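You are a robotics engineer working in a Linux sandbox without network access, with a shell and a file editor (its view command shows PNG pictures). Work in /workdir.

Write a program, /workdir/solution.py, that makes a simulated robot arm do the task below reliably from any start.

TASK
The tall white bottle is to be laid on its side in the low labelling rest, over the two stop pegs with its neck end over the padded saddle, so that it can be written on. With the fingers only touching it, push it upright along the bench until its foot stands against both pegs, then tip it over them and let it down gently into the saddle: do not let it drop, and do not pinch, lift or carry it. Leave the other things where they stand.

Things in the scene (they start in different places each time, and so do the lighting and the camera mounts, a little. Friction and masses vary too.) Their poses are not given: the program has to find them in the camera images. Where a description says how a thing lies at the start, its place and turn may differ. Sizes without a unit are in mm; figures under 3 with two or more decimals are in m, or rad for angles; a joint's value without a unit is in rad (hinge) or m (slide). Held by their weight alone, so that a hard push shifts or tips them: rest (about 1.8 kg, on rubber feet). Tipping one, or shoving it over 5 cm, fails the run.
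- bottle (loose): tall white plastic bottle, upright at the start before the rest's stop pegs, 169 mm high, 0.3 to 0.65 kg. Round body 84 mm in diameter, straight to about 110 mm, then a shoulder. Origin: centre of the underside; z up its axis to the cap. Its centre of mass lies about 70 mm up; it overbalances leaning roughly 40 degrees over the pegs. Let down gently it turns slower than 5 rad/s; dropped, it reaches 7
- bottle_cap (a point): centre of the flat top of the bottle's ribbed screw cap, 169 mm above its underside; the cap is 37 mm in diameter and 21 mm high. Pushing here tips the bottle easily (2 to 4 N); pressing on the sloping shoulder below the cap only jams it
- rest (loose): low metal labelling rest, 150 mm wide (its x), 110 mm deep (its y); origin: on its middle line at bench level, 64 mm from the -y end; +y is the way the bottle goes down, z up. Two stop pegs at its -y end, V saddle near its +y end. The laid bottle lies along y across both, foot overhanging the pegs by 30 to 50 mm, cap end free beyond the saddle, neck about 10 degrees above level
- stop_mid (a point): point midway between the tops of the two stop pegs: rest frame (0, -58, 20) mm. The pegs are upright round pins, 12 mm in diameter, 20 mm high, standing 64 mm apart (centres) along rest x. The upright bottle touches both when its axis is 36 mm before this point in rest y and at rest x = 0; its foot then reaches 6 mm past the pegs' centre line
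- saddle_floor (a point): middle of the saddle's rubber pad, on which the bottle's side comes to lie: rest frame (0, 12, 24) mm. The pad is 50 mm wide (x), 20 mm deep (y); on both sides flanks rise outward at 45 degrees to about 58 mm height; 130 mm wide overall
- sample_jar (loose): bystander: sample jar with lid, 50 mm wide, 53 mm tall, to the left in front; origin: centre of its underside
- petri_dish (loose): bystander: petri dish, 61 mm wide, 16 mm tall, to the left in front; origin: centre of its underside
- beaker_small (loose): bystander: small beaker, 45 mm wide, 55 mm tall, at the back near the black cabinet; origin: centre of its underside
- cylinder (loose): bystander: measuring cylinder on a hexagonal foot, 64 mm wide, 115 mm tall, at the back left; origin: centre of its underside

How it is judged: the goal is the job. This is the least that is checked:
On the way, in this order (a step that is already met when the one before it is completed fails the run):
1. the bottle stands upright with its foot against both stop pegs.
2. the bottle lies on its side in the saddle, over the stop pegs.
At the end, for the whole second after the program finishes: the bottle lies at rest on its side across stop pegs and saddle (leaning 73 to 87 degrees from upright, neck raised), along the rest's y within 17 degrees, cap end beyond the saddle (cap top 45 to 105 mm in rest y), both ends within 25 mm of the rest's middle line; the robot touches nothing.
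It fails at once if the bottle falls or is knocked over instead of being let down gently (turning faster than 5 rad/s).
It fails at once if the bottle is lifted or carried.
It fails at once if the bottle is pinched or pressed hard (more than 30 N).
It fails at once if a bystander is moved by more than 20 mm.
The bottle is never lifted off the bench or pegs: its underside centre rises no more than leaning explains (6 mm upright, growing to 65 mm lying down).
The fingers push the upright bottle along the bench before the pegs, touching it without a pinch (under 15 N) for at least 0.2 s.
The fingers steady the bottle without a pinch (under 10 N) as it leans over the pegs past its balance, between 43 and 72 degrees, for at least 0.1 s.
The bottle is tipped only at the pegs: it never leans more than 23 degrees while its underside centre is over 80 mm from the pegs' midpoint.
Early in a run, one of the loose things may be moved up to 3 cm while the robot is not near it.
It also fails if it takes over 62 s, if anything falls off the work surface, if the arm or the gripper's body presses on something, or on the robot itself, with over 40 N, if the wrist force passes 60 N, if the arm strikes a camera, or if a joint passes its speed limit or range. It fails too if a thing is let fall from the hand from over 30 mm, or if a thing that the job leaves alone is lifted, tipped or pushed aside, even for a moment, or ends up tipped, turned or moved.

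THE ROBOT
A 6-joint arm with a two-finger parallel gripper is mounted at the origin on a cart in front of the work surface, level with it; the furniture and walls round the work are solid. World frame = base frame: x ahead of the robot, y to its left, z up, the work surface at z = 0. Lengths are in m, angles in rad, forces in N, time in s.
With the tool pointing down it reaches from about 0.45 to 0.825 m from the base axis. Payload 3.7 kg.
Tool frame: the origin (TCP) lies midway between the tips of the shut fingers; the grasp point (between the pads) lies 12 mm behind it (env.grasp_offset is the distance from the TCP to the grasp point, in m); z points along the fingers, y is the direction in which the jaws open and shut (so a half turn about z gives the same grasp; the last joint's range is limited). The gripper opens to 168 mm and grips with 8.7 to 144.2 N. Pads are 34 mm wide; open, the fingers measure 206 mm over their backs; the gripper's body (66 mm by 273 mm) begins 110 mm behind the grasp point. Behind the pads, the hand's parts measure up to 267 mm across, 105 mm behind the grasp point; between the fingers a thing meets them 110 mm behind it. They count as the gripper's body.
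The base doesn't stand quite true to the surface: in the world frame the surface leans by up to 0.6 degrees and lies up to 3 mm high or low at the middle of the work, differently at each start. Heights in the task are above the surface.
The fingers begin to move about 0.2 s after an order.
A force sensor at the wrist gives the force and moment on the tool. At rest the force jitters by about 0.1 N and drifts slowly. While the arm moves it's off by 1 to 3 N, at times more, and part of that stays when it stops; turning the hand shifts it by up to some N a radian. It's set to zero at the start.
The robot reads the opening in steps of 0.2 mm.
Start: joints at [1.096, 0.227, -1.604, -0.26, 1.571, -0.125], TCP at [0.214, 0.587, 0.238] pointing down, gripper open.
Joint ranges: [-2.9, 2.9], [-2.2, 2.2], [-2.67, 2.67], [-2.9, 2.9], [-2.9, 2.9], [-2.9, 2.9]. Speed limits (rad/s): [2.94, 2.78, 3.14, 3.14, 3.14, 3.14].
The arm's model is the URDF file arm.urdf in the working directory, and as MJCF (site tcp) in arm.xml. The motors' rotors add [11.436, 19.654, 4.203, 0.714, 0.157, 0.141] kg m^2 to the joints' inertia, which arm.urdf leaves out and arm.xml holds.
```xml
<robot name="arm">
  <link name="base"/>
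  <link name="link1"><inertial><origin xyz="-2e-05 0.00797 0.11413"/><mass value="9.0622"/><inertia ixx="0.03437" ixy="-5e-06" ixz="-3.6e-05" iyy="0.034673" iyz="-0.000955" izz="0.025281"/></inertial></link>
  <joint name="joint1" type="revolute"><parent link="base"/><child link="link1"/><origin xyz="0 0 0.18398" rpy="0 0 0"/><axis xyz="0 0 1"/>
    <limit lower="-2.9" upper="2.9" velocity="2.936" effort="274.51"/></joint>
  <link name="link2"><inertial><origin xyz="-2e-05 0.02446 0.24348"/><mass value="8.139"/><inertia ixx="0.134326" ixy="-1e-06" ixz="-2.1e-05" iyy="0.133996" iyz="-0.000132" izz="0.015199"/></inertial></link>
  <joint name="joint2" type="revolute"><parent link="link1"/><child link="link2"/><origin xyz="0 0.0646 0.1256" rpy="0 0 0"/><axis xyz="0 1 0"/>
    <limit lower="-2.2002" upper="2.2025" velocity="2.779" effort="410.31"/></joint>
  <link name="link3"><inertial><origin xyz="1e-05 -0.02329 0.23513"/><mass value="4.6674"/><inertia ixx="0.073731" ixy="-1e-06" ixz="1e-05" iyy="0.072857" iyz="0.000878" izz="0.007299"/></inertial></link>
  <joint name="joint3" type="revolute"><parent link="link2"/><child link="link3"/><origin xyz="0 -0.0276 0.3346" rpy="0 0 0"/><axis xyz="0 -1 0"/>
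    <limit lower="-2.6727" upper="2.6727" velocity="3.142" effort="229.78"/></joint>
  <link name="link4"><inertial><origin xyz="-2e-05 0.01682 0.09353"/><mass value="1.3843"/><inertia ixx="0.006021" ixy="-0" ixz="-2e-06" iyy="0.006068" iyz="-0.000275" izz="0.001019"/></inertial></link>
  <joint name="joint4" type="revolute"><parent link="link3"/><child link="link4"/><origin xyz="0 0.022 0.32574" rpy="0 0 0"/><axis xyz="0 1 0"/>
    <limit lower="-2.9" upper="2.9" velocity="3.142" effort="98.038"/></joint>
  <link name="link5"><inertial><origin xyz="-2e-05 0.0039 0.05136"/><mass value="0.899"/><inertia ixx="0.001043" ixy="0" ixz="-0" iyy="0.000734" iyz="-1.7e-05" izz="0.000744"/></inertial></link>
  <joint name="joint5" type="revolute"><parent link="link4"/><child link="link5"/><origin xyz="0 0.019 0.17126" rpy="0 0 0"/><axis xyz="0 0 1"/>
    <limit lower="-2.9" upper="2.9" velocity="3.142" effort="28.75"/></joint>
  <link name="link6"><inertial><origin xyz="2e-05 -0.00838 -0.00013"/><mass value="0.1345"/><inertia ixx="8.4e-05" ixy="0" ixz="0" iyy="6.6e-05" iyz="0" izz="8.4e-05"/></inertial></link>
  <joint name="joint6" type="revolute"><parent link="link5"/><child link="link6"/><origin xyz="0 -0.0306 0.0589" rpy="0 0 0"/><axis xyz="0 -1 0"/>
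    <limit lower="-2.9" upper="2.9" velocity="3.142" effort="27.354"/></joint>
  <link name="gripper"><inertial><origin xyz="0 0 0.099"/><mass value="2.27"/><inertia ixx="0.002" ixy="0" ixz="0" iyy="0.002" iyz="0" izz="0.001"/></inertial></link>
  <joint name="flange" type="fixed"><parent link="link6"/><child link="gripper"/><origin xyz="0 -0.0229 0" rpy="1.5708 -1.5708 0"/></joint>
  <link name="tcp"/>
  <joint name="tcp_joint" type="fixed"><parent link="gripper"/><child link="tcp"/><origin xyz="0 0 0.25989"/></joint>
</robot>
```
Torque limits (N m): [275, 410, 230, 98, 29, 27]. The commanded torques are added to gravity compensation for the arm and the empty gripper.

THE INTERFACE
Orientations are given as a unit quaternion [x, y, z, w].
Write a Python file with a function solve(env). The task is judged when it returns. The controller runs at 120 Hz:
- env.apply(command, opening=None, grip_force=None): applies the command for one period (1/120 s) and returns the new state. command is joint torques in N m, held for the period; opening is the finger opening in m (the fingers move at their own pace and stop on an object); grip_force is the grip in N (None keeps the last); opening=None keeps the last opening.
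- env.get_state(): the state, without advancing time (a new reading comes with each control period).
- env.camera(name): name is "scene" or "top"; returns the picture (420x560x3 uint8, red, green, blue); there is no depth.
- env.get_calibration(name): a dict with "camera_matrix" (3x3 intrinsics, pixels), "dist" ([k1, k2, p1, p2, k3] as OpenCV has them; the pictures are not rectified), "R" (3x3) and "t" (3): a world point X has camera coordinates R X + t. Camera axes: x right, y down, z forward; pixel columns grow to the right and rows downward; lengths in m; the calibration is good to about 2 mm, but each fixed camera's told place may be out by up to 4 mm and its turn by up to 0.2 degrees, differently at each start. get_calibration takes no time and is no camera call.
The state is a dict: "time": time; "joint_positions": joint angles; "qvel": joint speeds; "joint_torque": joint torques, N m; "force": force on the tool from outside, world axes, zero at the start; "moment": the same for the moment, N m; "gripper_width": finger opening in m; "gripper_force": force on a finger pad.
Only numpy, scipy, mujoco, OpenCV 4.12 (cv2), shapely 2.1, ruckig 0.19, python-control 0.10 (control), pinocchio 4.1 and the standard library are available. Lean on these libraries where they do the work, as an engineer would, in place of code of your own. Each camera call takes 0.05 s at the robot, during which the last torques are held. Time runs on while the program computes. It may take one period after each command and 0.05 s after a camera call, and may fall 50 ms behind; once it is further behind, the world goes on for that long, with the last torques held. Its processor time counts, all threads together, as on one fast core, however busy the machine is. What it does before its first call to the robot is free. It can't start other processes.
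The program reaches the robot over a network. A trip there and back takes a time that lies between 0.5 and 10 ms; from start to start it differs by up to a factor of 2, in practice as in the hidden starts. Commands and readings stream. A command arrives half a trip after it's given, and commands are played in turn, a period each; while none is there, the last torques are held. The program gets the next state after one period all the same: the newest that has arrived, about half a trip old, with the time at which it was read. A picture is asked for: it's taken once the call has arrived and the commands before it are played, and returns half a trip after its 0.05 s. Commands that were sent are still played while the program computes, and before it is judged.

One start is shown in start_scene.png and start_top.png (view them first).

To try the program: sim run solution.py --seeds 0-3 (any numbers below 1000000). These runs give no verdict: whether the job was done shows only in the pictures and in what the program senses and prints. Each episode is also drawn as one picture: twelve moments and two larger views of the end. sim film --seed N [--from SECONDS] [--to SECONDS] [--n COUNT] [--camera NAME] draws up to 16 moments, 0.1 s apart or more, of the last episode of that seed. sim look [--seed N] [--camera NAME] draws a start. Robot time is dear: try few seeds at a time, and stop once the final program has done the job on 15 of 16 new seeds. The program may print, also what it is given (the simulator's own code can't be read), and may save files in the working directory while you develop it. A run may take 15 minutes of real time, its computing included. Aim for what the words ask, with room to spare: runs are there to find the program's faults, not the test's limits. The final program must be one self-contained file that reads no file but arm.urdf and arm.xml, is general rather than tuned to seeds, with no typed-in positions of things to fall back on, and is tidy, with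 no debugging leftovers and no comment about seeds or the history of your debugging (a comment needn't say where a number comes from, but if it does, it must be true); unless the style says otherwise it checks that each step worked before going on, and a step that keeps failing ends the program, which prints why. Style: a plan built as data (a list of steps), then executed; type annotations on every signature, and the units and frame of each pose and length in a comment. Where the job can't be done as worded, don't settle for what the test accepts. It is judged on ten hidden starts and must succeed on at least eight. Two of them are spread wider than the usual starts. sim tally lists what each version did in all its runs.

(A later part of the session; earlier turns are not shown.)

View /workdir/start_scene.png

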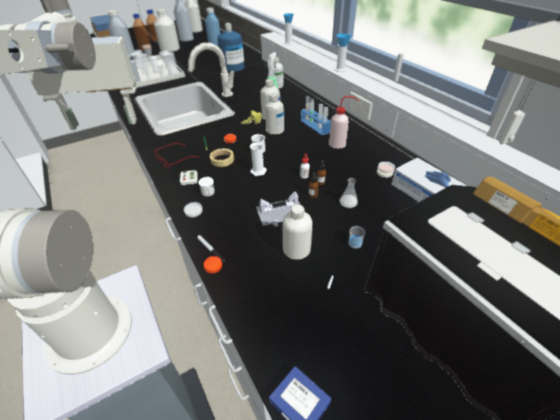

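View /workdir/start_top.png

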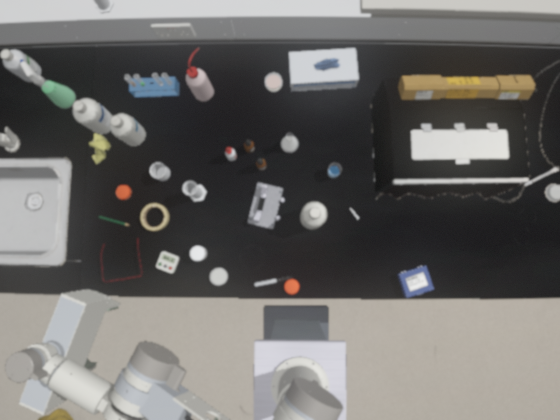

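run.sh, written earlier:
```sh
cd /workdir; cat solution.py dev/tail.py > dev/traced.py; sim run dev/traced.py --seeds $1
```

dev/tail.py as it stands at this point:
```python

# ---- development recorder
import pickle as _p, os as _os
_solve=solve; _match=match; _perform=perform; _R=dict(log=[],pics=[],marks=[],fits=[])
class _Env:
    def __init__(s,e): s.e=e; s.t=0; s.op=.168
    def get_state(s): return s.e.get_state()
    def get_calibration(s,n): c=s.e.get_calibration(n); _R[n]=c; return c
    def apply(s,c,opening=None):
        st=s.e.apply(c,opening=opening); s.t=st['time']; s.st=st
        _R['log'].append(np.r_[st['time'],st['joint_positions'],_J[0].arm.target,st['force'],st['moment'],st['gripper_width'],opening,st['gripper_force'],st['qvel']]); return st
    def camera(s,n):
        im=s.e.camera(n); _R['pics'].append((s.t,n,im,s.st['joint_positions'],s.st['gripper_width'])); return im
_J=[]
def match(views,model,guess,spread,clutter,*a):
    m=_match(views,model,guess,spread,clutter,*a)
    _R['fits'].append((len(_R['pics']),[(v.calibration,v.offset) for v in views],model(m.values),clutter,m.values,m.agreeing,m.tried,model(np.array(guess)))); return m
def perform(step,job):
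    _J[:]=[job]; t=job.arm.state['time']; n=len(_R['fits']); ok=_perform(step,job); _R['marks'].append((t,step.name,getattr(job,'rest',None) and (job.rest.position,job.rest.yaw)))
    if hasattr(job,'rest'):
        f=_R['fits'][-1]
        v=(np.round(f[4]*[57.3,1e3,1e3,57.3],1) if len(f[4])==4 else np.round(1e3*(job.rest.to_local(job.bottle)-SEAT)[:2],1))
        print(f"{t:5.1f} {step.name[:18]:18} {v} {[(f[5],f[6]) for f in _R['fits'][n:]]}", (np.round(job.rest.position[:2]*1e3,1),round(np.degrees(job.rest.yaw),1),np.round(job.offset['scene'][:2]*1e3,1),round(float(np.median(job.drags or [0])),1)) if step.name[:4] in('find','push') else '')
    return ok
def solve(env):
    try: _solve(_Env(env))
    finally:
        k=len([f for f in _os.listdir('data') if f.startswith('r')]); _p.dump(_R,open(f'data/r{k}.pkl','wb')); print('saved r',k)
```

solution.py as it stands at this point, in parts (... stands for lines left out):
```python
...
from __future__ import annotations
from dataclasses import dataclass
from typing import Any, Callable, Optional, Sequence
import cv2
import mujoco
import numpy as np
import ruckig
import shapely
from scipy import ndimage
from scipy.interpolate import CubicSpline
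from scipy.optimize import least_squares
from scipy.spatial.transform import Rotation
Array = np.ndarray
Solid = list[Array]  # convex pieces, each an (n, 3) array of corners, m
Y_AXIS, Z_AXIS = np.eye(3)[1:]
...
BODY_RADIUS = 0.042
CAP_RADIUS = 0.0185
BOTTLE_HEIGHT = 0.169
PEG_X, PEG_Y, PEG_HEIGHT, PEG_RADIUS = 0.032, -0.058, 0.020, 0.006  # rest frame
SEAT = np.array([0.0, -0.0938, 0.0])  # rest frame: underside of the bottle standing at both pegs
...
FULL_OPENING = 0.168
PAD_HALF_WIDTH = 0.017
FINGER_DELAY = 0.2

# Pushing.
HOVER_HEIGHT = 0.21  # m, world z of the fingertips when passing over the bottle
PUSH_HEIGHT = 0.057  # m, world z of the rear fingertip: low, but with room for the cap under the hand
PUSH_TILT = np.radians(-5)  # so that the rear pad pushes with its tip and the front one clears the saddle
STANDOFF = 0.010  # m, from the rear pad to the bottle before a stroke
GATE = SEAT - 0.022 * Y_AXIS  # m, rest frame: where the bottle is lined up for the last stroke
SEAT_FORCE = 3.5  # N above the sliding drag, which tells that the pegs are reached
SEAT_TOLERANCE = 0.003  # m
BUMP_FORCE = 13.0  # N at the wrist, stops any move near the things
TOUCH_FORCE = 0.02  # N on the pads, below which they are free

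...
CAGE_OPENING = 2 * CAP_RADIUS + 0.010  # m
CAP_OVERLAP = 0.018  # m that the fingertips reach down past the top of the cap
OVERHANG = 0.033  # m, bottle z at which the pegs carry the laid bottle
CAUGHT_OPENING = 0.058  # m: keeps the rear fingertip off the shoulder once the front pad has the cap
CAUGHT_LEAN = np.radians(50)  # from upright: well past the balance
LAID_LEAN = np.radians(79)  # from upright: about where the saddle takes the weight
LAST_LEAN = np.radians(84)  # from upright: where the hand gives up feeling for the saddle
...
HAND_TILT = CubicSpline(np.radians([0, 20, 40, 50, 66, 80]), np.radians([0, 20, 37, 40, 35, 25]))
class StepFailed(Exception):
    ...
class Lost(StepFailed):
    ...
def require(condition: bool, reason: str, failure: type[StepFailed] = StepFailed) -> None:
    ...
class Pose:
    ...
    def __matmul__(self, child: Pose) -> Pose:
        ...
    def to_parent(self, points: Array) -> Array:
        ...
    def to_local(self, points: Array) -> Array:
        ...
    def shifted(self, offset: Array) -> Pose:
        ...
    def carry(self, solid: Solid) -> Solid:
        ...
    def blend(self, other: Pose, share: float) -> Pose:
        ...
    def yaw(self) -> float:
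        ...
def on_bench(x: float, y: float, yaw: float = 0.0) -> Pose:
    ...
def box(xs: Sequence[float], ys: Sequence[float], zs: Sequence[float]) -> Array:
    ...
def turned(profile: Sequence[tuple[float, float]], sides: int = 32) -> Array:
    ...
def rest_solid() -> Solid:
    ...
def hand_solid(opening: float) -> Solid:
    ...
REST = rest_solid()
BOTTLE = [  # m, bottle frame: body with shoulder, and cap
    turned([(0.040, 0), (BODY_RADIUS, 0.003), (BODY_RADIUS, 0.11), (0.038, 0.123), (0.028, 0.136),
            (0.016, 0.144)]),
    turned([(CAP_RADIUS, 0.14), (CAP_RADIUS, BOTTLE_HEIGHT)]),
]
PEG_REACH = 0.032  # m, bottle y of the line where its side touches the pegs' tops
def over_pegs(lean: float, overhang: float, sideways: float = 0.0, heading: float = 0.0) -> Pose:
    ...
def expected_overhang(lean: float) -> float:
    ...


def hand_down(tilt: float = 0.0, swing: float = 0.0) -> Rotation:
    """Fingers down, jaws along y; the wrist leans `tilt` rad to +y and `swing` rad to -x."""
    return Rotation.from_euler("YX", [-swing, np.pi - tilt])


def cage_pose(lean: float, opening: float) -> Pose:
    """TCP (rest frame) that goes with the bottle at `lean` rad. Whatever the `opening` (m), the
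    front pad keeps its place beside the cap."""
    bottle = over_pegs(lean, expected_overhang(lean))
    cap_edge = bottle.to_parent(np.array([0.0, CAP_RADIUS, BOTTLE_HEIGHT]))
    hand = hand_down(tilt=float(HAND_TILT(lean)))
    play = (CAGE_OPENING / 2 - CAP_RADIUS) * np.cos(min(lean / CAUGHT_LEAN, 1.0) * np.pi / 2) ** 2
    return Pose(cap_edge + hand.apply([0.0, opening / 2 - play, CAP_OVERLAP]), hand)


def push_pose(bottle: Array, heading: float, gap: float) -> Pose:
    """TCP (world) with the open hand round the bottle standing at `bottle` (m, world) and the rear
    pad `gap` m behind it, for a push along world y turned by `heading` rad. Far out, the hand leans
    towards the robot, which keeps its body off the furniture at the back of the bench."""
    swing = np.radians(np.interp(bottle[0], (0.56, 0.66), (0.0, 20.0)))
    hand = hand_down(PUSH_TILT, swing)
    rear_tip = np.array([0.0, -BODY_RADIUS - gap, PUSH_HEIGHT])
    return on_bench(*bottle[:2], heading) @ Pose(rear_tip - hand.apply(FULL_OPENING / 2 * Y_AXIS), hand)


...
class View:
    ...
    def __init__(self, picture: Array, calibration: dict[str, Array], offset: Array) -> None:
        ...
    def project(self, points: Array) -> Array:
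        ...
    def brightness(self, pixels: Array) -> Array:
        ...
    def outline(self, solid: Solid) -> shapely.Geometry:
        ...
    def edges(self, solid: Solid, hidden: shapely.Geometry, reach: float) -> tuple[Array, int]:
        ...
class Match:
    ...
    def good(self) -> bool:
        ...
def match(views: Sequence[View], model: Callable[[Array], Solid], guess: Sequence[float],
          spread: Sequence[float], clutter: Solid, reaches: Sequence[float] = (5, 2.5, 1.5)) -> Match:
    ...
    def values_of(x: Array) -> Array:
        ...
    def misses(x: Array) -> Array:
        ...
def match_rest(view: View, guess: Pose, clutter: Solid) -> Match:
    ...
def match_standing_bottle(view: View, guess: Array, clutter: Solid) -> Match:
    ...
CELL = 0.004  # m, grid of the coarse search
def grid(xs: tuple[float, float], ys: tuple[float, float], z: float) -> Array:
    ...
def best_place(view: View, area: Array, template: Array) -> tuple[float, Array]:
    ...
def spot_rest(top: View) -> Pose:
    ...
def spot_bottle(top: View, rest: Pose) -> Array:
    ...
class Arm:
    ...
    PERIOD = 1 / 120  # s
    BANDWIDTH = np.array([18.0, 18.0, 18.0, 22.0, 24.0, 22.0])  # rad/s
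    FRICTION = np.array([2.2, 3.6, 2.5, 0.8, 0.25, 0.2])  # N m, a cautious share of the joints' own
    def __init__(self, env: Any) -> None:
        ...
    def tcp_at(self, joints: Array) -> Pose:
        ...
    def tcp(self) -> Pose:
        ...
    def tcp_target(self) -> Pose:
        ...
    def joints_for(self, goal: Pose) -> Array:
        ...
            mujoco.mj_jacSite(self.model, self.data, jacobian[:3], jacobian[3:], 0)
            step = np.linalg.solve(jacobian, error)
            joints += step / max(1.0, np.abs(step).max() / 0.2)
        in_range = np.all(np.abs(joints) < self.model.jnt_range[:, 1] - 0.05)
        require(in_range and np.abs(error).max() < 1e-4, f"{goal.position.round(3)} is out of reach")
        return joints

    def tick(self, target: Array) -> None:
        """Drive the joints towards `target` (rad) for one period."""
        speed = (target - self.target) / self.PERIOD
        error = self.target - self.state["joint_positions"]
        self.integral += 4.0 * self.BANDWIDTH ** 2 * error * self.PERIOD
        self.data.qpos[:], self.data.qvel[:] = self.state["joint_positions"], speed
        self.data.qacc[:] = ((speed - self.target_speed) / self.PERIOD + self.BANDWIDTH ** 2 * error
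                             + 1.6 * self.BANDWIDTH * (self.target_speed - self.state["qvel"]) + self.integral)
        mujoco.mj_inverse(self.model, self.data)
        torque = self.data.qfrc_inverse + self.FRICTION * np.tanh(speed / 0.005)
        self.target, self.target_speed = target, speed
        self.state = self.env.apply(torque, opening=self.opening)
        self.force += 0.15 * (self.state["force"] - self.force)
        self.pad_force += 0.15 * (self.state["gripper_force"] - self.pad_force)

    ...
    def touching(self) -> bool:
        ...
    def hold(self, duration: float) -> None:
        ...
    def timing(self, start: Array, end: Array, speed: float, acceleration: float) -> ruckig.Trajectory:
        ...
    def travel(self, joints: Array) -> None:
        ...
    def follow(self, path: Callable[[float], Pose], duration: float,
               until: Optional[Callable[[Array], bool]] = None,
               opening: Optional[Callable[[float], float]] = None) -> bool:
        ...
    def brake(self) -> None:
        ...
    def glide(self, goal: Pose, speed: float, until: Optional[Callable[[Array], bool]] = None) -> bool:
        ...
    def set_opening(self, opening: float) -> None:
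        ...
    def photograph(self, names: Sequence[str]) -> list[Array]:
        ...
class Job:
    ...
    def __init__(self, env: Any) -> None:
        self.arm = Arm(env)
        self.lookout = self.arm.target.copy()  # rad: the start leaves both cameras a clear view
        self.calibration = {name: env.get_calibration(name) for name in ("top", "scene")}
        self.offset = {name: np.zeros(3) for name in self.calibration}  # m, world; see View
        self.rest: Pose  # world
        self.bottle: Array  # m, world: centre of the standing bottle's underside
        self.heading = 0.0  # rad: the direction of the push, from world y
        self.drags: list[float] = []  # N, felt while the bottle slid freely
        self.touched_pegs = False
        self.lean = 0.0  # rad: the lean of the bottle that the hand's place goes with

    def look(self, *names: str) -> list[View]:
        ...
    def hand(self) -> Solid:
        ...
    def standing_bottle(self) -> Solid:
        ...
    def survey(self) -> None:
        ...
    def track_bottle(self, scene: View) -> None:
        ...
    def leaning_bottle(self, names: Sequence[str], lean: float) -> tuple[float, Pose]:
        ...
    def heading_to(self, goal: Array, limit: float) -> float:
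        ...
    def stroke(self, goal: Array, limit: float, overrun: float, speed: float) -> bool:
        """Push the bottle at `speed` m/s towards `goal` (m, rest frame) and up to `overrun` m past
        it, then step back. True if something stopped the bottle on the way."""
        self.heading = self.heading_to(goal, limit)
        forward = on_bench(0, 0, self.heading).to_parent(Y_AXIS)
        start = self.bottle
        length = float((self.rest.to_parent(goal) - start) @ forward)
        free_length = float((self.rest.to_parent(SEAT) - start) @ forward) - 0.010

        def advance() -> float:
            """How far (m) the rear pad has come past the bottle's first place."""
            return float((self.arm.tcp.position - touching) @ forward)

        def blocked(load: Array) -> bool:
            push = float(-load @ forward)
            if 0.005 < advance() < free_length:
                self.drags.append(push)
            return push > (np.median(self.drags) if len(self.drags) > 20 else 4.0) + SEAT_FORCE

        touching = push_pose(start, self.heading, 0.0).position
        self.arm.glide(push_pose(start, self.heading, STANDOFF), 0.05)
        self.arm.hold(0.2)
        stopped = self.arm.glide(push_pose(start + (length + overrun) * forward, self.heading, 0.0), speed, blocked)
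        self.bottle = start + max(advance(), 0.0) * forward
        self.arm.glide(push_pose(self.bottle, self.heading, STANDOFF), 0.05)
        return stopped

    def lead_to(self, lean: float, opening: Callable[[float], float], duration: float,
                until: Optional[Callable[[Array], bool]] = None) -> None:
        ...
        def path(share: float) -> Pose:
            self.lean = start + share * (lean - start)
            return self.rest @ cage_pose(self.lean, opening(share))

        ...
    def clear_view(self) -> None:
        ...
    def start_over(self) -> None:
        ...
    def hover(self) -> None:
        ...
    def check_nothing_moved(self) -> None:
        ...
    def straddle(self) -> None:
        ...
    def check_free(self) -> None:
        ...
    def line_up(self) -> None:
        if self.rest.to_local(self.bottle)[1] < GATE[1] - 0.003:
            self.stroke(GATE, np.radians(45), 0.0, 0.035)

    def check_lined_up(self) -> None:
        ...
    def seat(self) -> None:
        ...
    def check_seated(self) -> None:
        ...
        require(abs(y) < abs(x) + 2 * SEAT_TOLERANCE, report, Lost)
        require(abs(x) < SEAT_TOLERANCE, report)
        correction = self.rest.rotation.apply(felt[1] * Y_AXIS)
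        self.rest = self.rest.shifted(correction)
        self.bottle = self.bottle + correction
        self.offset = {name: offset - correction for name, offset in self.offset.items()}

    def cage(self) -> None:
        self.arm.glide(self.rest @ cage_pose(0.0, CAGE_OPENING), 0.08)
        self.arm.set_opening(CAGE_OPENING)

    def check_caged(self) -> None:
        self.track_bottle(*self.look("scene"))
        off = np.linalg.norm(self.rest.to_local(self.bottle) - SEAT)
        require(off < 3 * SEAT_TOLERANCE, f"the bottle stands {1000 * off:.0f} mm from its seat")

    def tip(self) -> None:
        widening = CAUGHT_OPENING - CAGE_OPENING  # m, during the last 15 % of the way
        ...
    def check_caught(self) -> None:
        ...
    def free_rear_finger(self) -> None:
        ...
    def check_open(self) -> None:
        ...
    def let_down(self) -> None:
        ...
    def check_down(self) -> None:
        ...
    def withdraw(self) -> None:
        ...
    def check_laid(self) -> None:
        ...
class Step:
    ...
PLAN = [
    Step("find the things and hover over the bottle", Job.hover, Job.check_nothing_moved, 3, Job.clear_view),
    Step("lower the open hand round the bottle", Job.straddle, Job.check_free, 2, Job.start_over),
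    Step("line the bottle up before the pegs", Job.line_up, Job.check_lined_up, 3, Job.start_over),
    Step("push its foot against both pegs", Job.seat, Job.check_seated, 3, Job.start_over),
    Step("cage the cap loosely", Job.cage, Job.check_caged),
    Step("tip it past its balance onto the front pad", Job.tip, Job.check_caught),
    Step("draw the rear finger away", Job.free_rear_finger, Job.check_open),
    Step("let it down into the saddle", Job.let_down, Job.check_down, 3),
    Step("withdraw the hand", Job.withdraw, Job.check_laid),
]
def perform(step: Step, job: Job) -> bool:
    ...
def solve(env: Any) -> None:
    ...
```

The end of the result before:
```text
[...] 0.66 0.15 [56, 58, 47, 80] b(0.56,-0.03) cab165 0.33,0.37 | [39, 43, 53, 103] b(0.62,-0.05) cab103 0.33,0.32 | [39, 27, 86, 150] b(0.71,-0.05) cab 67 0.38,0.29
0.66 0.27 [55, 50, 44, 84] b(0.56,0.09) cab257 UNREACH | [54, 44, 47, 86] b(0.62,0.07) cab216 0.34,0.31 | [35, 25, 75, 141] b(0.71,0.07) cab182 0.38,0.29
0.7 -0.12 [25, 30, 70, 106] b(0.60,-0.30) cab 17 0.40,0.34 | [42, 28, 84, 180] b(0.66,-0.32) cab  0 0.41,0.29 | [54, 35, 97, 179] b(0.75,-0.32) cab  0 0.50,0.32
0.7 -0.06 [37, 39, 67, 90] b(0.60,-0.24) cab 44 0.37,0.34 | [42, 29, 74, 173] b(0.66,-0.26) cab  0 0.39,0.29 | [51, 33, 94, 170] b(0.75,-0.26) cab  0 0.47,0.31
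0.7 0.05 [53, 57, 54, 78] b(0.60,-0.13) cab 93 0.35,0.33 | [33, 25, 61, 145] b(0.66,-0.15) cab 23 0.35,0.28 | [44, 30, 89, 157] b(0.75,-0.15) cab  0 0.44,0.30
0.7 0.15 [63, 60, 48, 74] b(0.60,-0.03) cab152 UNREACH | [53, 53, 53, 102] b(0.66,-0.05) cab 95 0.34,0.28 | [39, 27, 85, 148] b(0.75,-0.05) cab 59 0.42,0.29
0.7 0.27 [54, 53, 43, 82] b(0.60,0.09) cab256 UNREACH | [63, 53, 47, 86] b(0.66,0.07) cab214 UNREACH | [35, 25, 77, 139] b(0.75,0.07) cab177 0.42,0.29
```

```bash
cd /workdir; cat > dev/geo2.py <<'E'
exec(open('dev/geo.py').read().split('rows=[]')[0])
for lift in(0,.04,.07,.095):
  r=[]
  for x in(.47,.5,.54,.58,.62,.68):
   for y in(-.12,-.06,0,.05,.1,.15,.27):
    for yaw in(-28,-20,-10,0,13):
      R=S.on_bench(x,y,np.radians(yaw))
      for loc in(S.GATE,S.SEAT):
        b=R.to_parent(loc); h=S.push_pose(b,R.yaw,.01).shifted(np.array([0,0,lift])); r.append(vis(S.on_bench(*b[:2]).carry(S.BOTTLE),h.carry(S.hand_solid(.168))+R.carry(S.REST)))
  print(lift,np.percentile(r,[0,2,10,50]))
r=[]
for x in(.47,.5,.54,.58,.62,.68):
   for y in(-.12,-.06,0,.05,.1,.15,.27):
    for yaw in(-28,-20,-10,0,13):
      R=S.on_bench(x,y,np.radians(yaw)); b=R.to_parent(S.SEAT); r.append(vis(S.on_bench(*b[:2]).carry(S.BOTTLE),(R@S.cage_pose(0,.047)).carry(S.hand_solid(.047))+R.carry(S.REST)))
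print('cage',np.percentile(r,[0,2,10,50]))
for sw in(0,10,20):
 for yaw in(-28,-20,0):
  for y in(.1,.2,.27):
    o=[]
    for x in(.6,.63,.66,.69,.72):
      R=S.on_bench(x,y,np.radians(yaw)); arm.target=q0.copy(); mn=(9,0)
      try:
        for l,w in((0,.047),(30,.047),(40,.047),(50,.058),(50,.168),(65,.168),(80,.168)):
            p=S.cage_pose(np.radians(l),w); p=S.Pose(p.position,p.rotation*S.Rotation.from_euler('y',np.radians(sw)))
            arm.target=arm.joints_for(R@p); mn=min(mn,(round(-arm.target[2],2),l))
      except S.StepFailed: mn='--'
      o.append(mn if mn=='--' else float(mn[0]))
    print(sw,yaw,y,o)
E
python dev/geo2.py
```

```text
0 [ 0. 18. 25. 34.]
0.04 [34.   37.38 40.   51.  ]
0.07 [42. 45. 49. 58.]
0.095 [49. 52. 55. 64.]
cage [49.  50.  53.9 61. ]
0 -28 0.1 [0.98, 0.79, 0.55, '--', '--']
0 -28 0.2 [0.57, 0.18, '--', '--', '--']
0 -28 0.27 ['--', '--', '--', '--', '--']
0 -20 0.1 [1.15, 1.0, 0.82, 0.59, 0.16]
0 -20 0.2 [0.8, 0.58, 0.21, '--', '--']
0 -20 0.27 [0.34, '--', '--', '--', '--']
0 0 0.1 [1.56, 1.45, 1.33, 1.2, 1.05]
0 0 0.2 [1.27, 1.15, 1.01, 0.86, 0.66]
0 0 0.27 [1.0, 0.86, 0.68, 0.44, '--']
10 -28 0.1 [1.27, 1.14, 0.99, 0.81, 0.57]
10 -28 0.2 [0.94, 0.77, 0.54, 0.05, '--']
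10 -28 0.27 [0.57, 0.24, '--', '--', '--']
10 -20 0.1 [1.44, 1.32, 1.19, 1.05, 0.88]
10 -20 0.2 [1.13, 1.0, 0.84, 0.64, 0.34]
10 -20 0.27 [0.83, 0.65, 0.4, '--', '--']
10 0 0.1 [1.83, 1.73, 1.63, 1.52, 1.4]
10 0 0.2 [1.57, 1.47, 1.37, 1.25, 1.12]
10 0 0.27 [1.34, 1.24, 1.13, 0.99, 0.84]
20 -28 0.1 [1.53, 1.42, 1.3, 1.17, 1.02]
20 -28 0.2 [1.21, 1.09, 0.95, 0.79, 0.57]
20 -28 0.27 [0.92, 0.77, 0.57, 0.25, '--']
20 -20 0.1 [1.7, 1.59, 1.49, 1.37, 1.24]
20 -20 0.2 [1.41, 1.3, 1.19, 1.06, 0.9]
20 -20 0.27 [1.15, 1.03, 0.89, 0.73, 0.51]
20 0 0.1 [2.04, 1.95, 1.85, 1.75, 1.64]
20 0 0.2 [1.82, 1.73, 1.64, 1.53, 1.42]
20 0 0.27 [1.62, 1.53, 1.44, 1.33, 1.21]
```

```bash
cd /workdir; python - <<'E'
s=open('solution.py').read()
def rep(a,b):
    global s
    assert s.count(a)==1,(s.count(a),a); s=s.replace(a,b)
rep("STANDOFF = 0.010 ","PEEK_LIFT = 0.06  # m that the hand rises after a stroke, to show the bottle's foot to the scene camera\nSTANDOFF = 0.010 ")
rep('''    """Fingers down, jaws along y; the wrist leans `tilt` rad to +y and `swing` rad to -x."""
    return Rotation.from_euler("YX", [-swing, np.pi - tilt])''','''    """Fingers down, jaws along y; the wrist leans `tilt` rad to +y, and then, turning within the
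    plane of the pads, `swing` rad to -x."""
    return Rotation.from_euler("XY", [np.pi - tilt, swing])''')
rep('''def cage_pose(lean: float, opening: float) -> Pose:
    """TCP (rest frame) that goes with the bottle at `lean` rad. Whatever the `opening` (m), the
    front pad keeps its place beside the cap."""''','''def cage_pose(lean: float, opening: float, swing: float = 0.0) -> Pose:
    """TCP (rest frame) that goes with the bottle at `lean` rad. Whatever the `opening` (m), the
    front pad keeps its place beside the cap. `swing` (rad) applies in full at the greatest tilt."""''')
rep("    hand = hand_down(tilt=float(HAND_TILT(lean)))\n","    tilt = float(HAND_TILT(lean))\n    hand = hand_down(tilt, swing * (tilt / HAND_TILT(CAUGHT_LEAN)) ** 2)\n")
rep("swing = np.radians(np.interp(bottle[0], (0.56, 0.66), (0.0, 20.0)))","tail_x = bottle[0] + 0.12 * np.sin(heading)  # m, world: the rear end of the hand's body\n    swing = np.radians(np.interp(tail_x, (0.57, 0.67), (0.0, 25.0)))")
rep("-BODY_RADIUS - gap, PUSH_HEIGHT])","-BODY_RADIUS - gap, PUSH_HEIGHT + PAD_HALF_WIDTH * np.sin(swing)])")
rep('''    def tick(self''','''    def reaches(self, goal: Pose) -> bool:
        """Whether the TCP gets to `goal` (world) with the elbow still well bent."""
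        try:
            return bool(self.joints_for(goal)[2] < -0.45)
        except StepFailed:
            return False

    def tick(self''')
rep('''        self.arm.glide(push_pose(self.bottle, self.heading, STANDOFF), 0.05)
        return stopped''','''        behind = push_pose(self.bottle, self.heading, STANDOFF)
        self.arm.glide(behind, 0.05)
        self.arm.glide(behind.shifted(PEEK_LIFT * Z_AXIS), 0.12)
        return stopped''')
rep("then step back. True","then step back and up. True")
rep("self.arm.glide(push_pose(start, self.heading, STANDOFF), 0.05)","self.arm.glide(push_pose(start, self.heading, STANDOFF), 0.12)")
rep("cage_pose(self.lean, opening(share))","cage_pose(self.lean, opening(share), self.swing)")
rep("        self.lean = 0.0 ","        self.swing = 0.0  # rad: the sideways lean of the hand while tipping\n        self.lean = 0.0 ")
rep('''    def cage(self) -> None:
''','''    def cage(self) -> None:
        swings = [swing for swing in np.radians([0, 8, 16, 24])
                  if self.arm.reaches(self.rest @ cage_pose(CAUGHT_LEAN, CAGE_OPENING, swing))]
        require(bool(swings), "the arm could not follow the cap that far out")
        self.swing = swings[0]
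''')
rep('''        if self.rest.to_local(self.bottle)[1] < GATE[1] - 0.003:
            self.stroke(GATE, np.radians(45), 0.0, 0.035)
''','''        self.stroke(GATE, np.radians(45), 0.0, 0.035)
''')
rep("length = float((self.rest.to_parent(goal) - start) @ forward)","length = max(float((self.rest.to_parent(goal) - start) @ forward), 0.0)")
open('solution.py','w').write(s)
E
python -c "
import solution as S,numpy as np
print(S.hand_down(0.3,0.2).as_matrix().round(2))"
sed -i 's/if step.name\[:4\] in(.find.,.push.) else .../if step.name[:4] in("find","push") else f"lean {np.degrees(job.lean):.1f} swing {np.degrees(job.swing):.0f}" if step.name[:3]=="let" else "")/' dev/tail.py; grep -n 'else f"lean' dev/tail.py | tail -c 200
for s in 106 141 112; do bash dev/run.sh $s; done; python dev/show.py 1
```

View /tmp/p.png

```text
[[ 0.98  0.    0.2 ]
 [ 0.06 -0.96 -0.29]
 [ 0.19  0.3  -0.94]]
][:2]*1e3,1),round(float(np.median(job.drags or [0])),1)) if step.name[:4] in("find","push") else f"lean {np.degrees(job.lean):.1f} swing {np.degrees(job.swing):.0f}" if step.name[:3]=="let" else "")
seed 106: ran (40.4 s, 0.23 s of it while the program computed)
  peaks (forces smoothed over 0.04 s; joint_speed as a share of its limit): {'wrist_N': 8.81, 'joint_speed': 0.41}
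  printed:
      0.0 find the things an [  17.1 -106.9] [(134, 155), (89, 89), (160, 167), (126, 140), (160, 167)] (array([616.1,  15.8]), np.float64(-8.1), array([2.2, 3. ]), 0.0)
      2.8 lower the open han [  17.1 -106.9] [] 
      4.6 line the bottle up [  6.2 -23.7] [(59, 59)] 
     10.5 push its foot agai [ 1.9 -3.2] [(48, 48)] (array([616.1,  15.6]), np.float64(-8.1), array([2.2, 3.3]), 2.8)
     16.9 cage the cap loose [ 2.2 -2.7] [(63, 63)] 
     19.4 tip it past its ba [47.9 21.3 -2.1  1.4] [(65, 66)] 
     26.2 draw the rear fing [47.9 21.3 -2.1  1.4] [] 
     29.1 let it down into t [47.9 21.3 -2.1  1.4] [] lean 76.7 swing 0
    the bottle leans 76 deg, foot at x -1, y -101 mm, cap at x -3, y 64 mm in the rest's frame
     33.9 withdraw the hand  [76.4 35.1 -1.3  0.7] [(150, 158)] 
    Done: the bottle lies in the rest.
    saved r 1
seed 106 drawn, picture: /workdir/pics/film_15_106.png
1 run
seed 141: ran (38.88 s, 0.2 s of it while the program computed)
  peaks (forces smoothed over 0.04 s; joint_speed as a share of its limit): {'wrist_N': 10.52, 'joint_speed': 0.41}
  printed:
      0.0 find the things an [  2.5 -81.6] [(131, 153), (76, 84), (97, 111), (87, 90), (74, 85)] (array([635.9, 179.7]), np.float64(-17.3), array([2.2, 4. ]), 0.0)
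      2.5 lower the open han [  2.5 -81.6] [] 
      4.3 line the bottle up [ -2.6 -23. ] [(52, 54)] 
      9.4 push its foot agai [-1.6 -0.6] [(50, 50)] (array([635.9, 179.7]), np.float64(-17.3), array([2.2, 3.9]), 5.1)
     15.6 cage the cap loose [-1.6 -0.2] [(56, 56)] 
     17.9 tip it past its ba [55.9 22.3  1.3  2.5] [(42, 50)] 
     24.8 draw the rear fing [55.9 22.3  1.3  2.5] [] 
     27.7 let it down into t [55.9 22.3  1.3  2.5] [] lean 76.9 swing 0
    the bottle leans 75 deg, foot at x 1, y -98 mm, cap at x -4, y 65 mm in the rest's frame
     32.5 withdraw the hand  [75.3 31.7  0.2  1.7] [(123, 144)] 
    Done: the bottle lies in the rest.
    saved r 2
seed 141 drawn, picture: /workdir/pics/film_16_141.png
1 run
seed 112: ran (39.34 s, 0.19 s of it while the program computed)
  peaks (forces smoothed over 0.04 s; joint_speed as a share of its limit): {'wrist_N': 7.82, 'joint_speed': 0.41}
  printed:
      0.0 find the things an [-17.4 -85.1] [(130, 154), (84, 84), (119, 133), (80, 105), (65, 79)] (array([523.9,  87.8]), np.float64(-22.1), array([-0.5, -3.9]), 0.0)
      2.7 lower the open han [-17.4 -85.1] [] 
      4.4 line the bottle up [ -3.8 -20.8] [(56, 62)] 
      9.8 push its foot agai [-0.1  2.1] [(59, 59)] (array([524.8,  90.1]), np.float64(-22.1), array([-1.4, -6.2]), 2.7)
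     16.0 cage the cap loose [-0.1  2.4] [(59, 59)] 
     18.3 tip it past its ba [48.5 21.5 -0.5  0.6] [(69, 71)] 
     25.2 draw the rear fing [48.5 21.5 -0.5  0.6] [] 
     28.1 let it down into t [48.5 21.5 -0.5  0.6] [] lean 77.1 swing 0
    the bottle leans 77 deg, foot at x -1, y -100 mm, cap at x -1, y 65 mm in the rest's frame
     32.9 withdraw the hand  [76.8 34.  -0.8  0.2] [(154, 159)] 
    Done: the bottle lies in the rest.
    saved r 3
seed 112 drawn, picture: /workdir/pics/film_17_112.png
1 run
```

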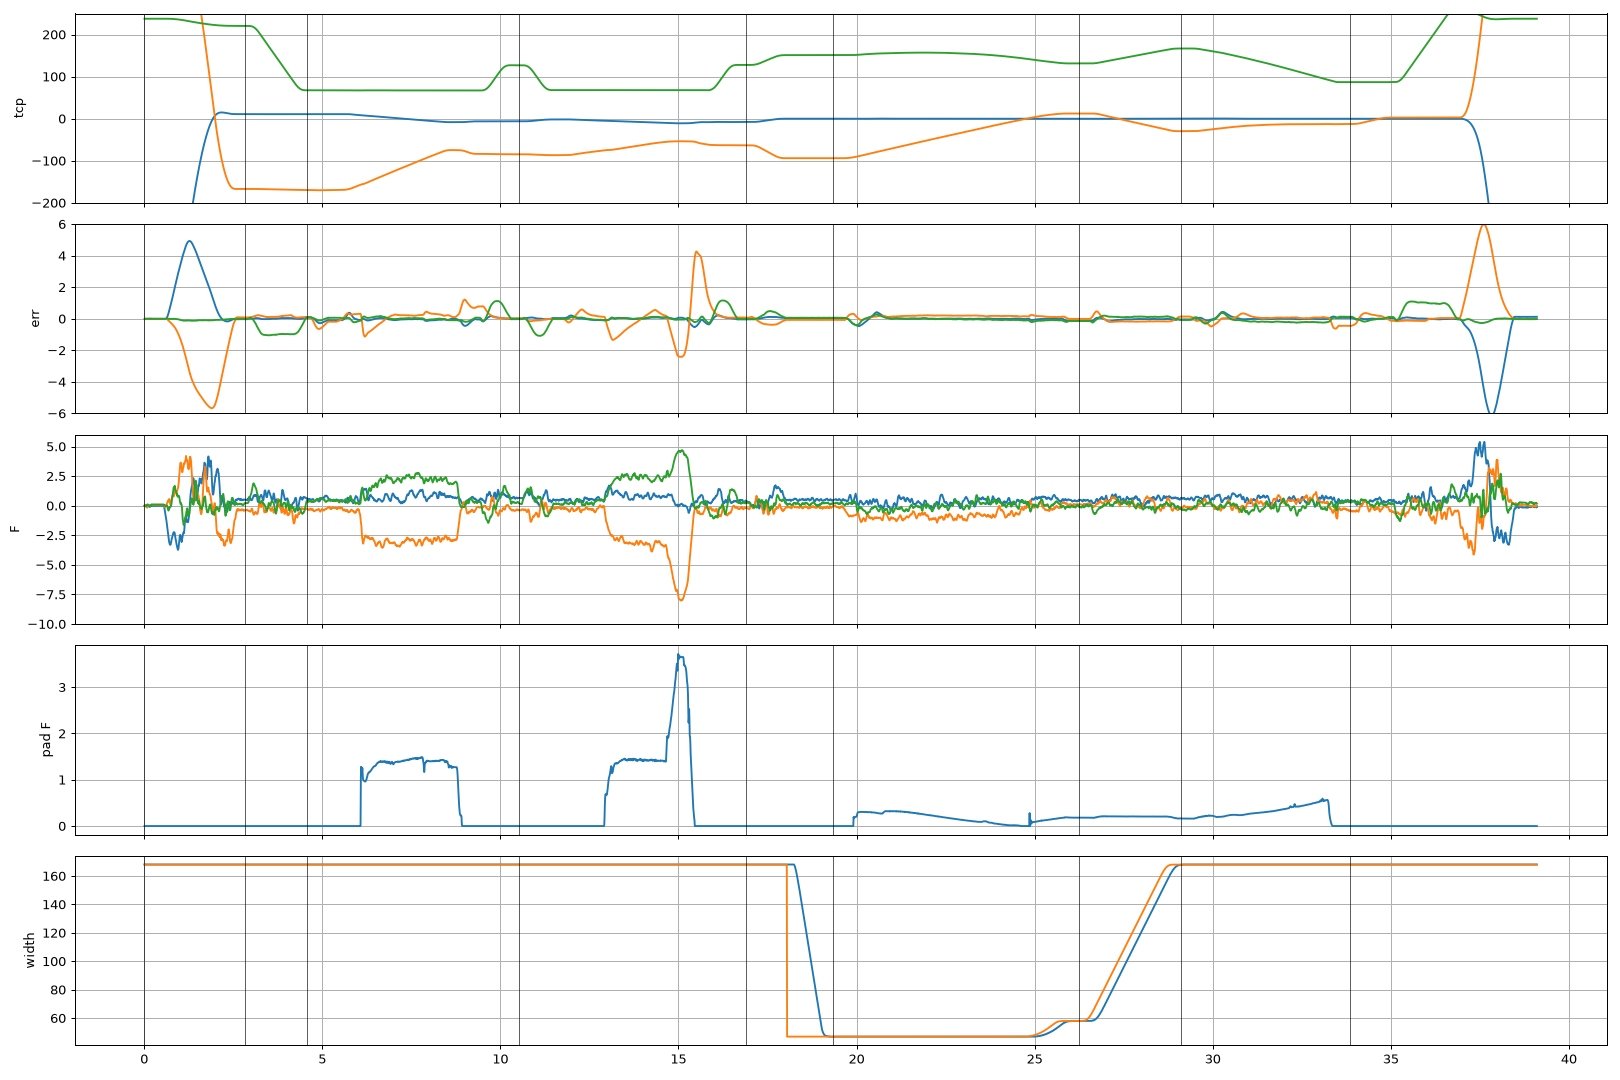

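```bash
cd /workdir; cat > dev/push.py <<'E'
import sys,pickle,numpy as np
sys.path.insert(0,'.'); import solution as S
import matplotlib; matplotlib.use('Agg'); import matplotlib.pyplot as P
ks=sys.argv[1:]; f,a=P.subplots(len(ks),2,figsize=(18,3*len(ks)),squeeze=False)
for k,ax in zip(ks,a):
    R=pickle.load(open(f'data/r{k}.pkl','rb')); L=np.array(R['log']); t=L[:,0]; M={m[1][:4]:m[0] for m in R['marks']}
    pos,yaw=R['marks'][-1][2]; F=S.on_bench(0,0,yaw).rotation.apply(L[:,13:16],inverse=True); F=S.ndimage.uniform_filter1d(F,10,axis=0)
    s=(t>M['line'])&(t<M['cage']); F-=F[s][:30].mean(0); ax[0].plot(t[s],F[s]*[1,-1,1]); ax[0].plot(t[s],2*L[s,21],'k'); ax[0].grid(); ax[0].set_ylabel(k)
    s=(t>M['tip '])&(t<M['with']+2); ax[1].plot(t[s],2*L[s,21],'k'); ax[1].grid()
P.tight_layout();P.savefig('/tmp/p.png',dpi=90)
E
python dev/push.py 0 1 2 3; sim film --seed 106 --from 5.8 --to 9.4 --n 4 --camera scene; sim film --seed 141 --from 22 --to 35.5 --n 16
```

View /tmp/p.png

```text
picture: /workdir/pics/part_0_106.png
picture: /workdir/pics/part_1_141.png
```

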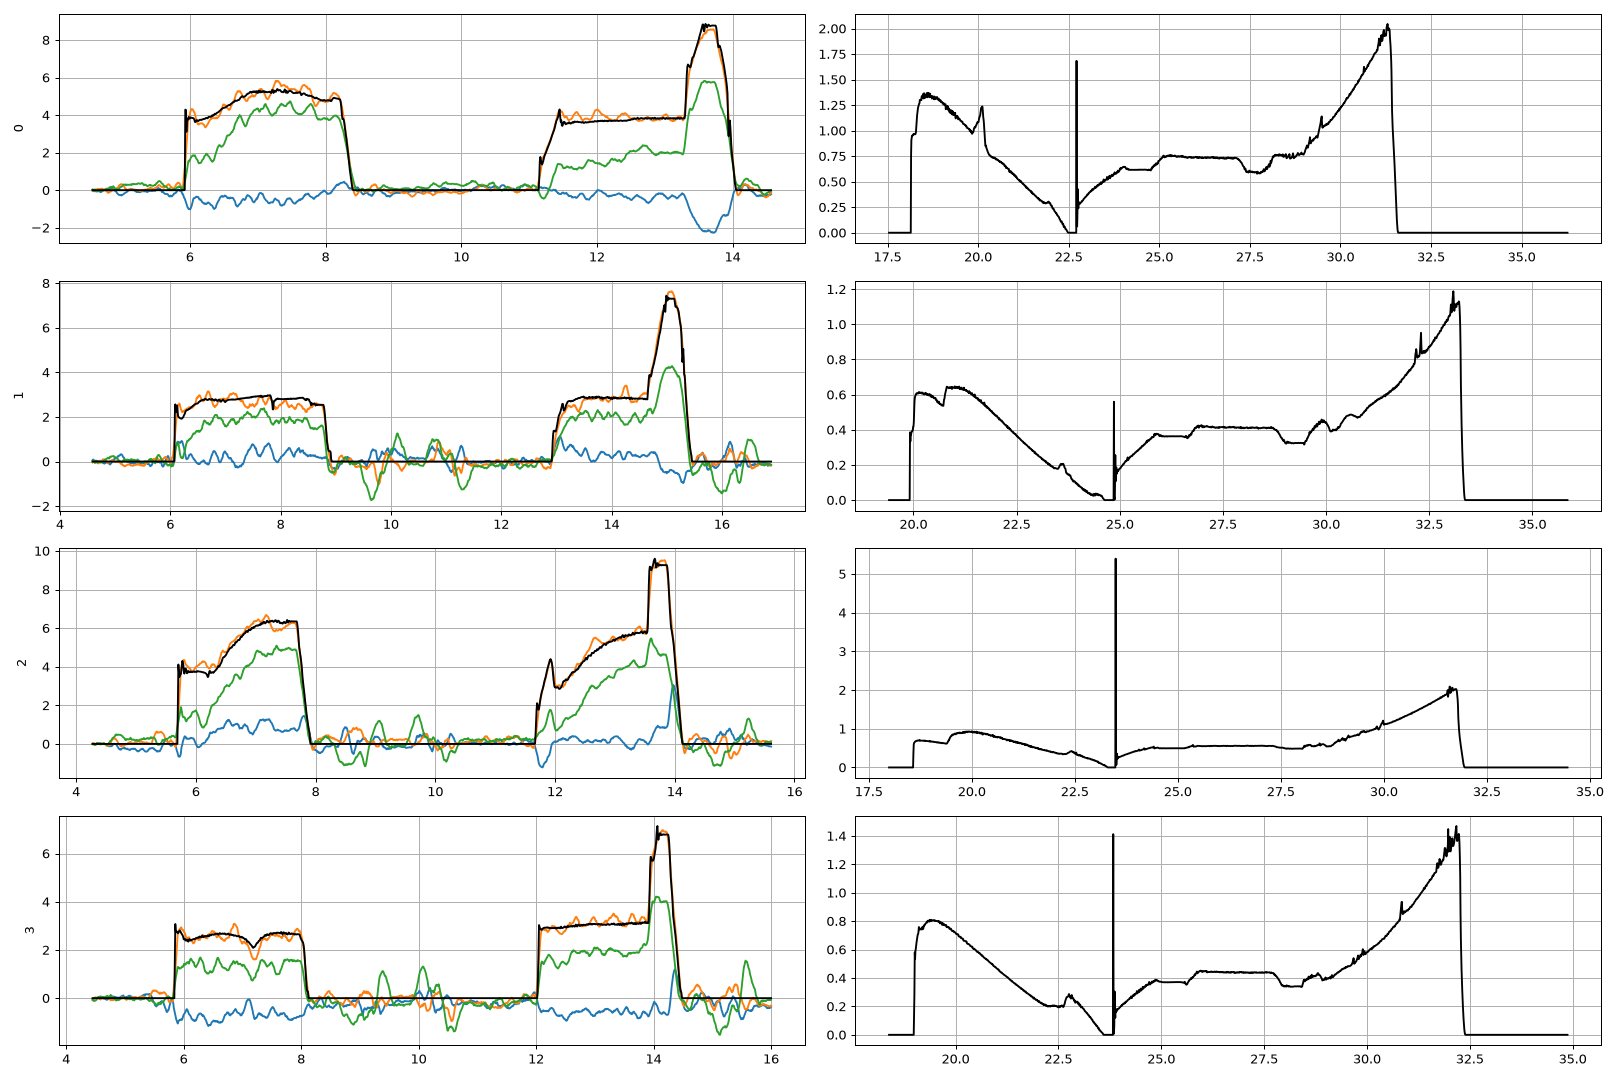

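View /workdir/pics/part_0_106.png

View /workdir/pics/part_1_141.png

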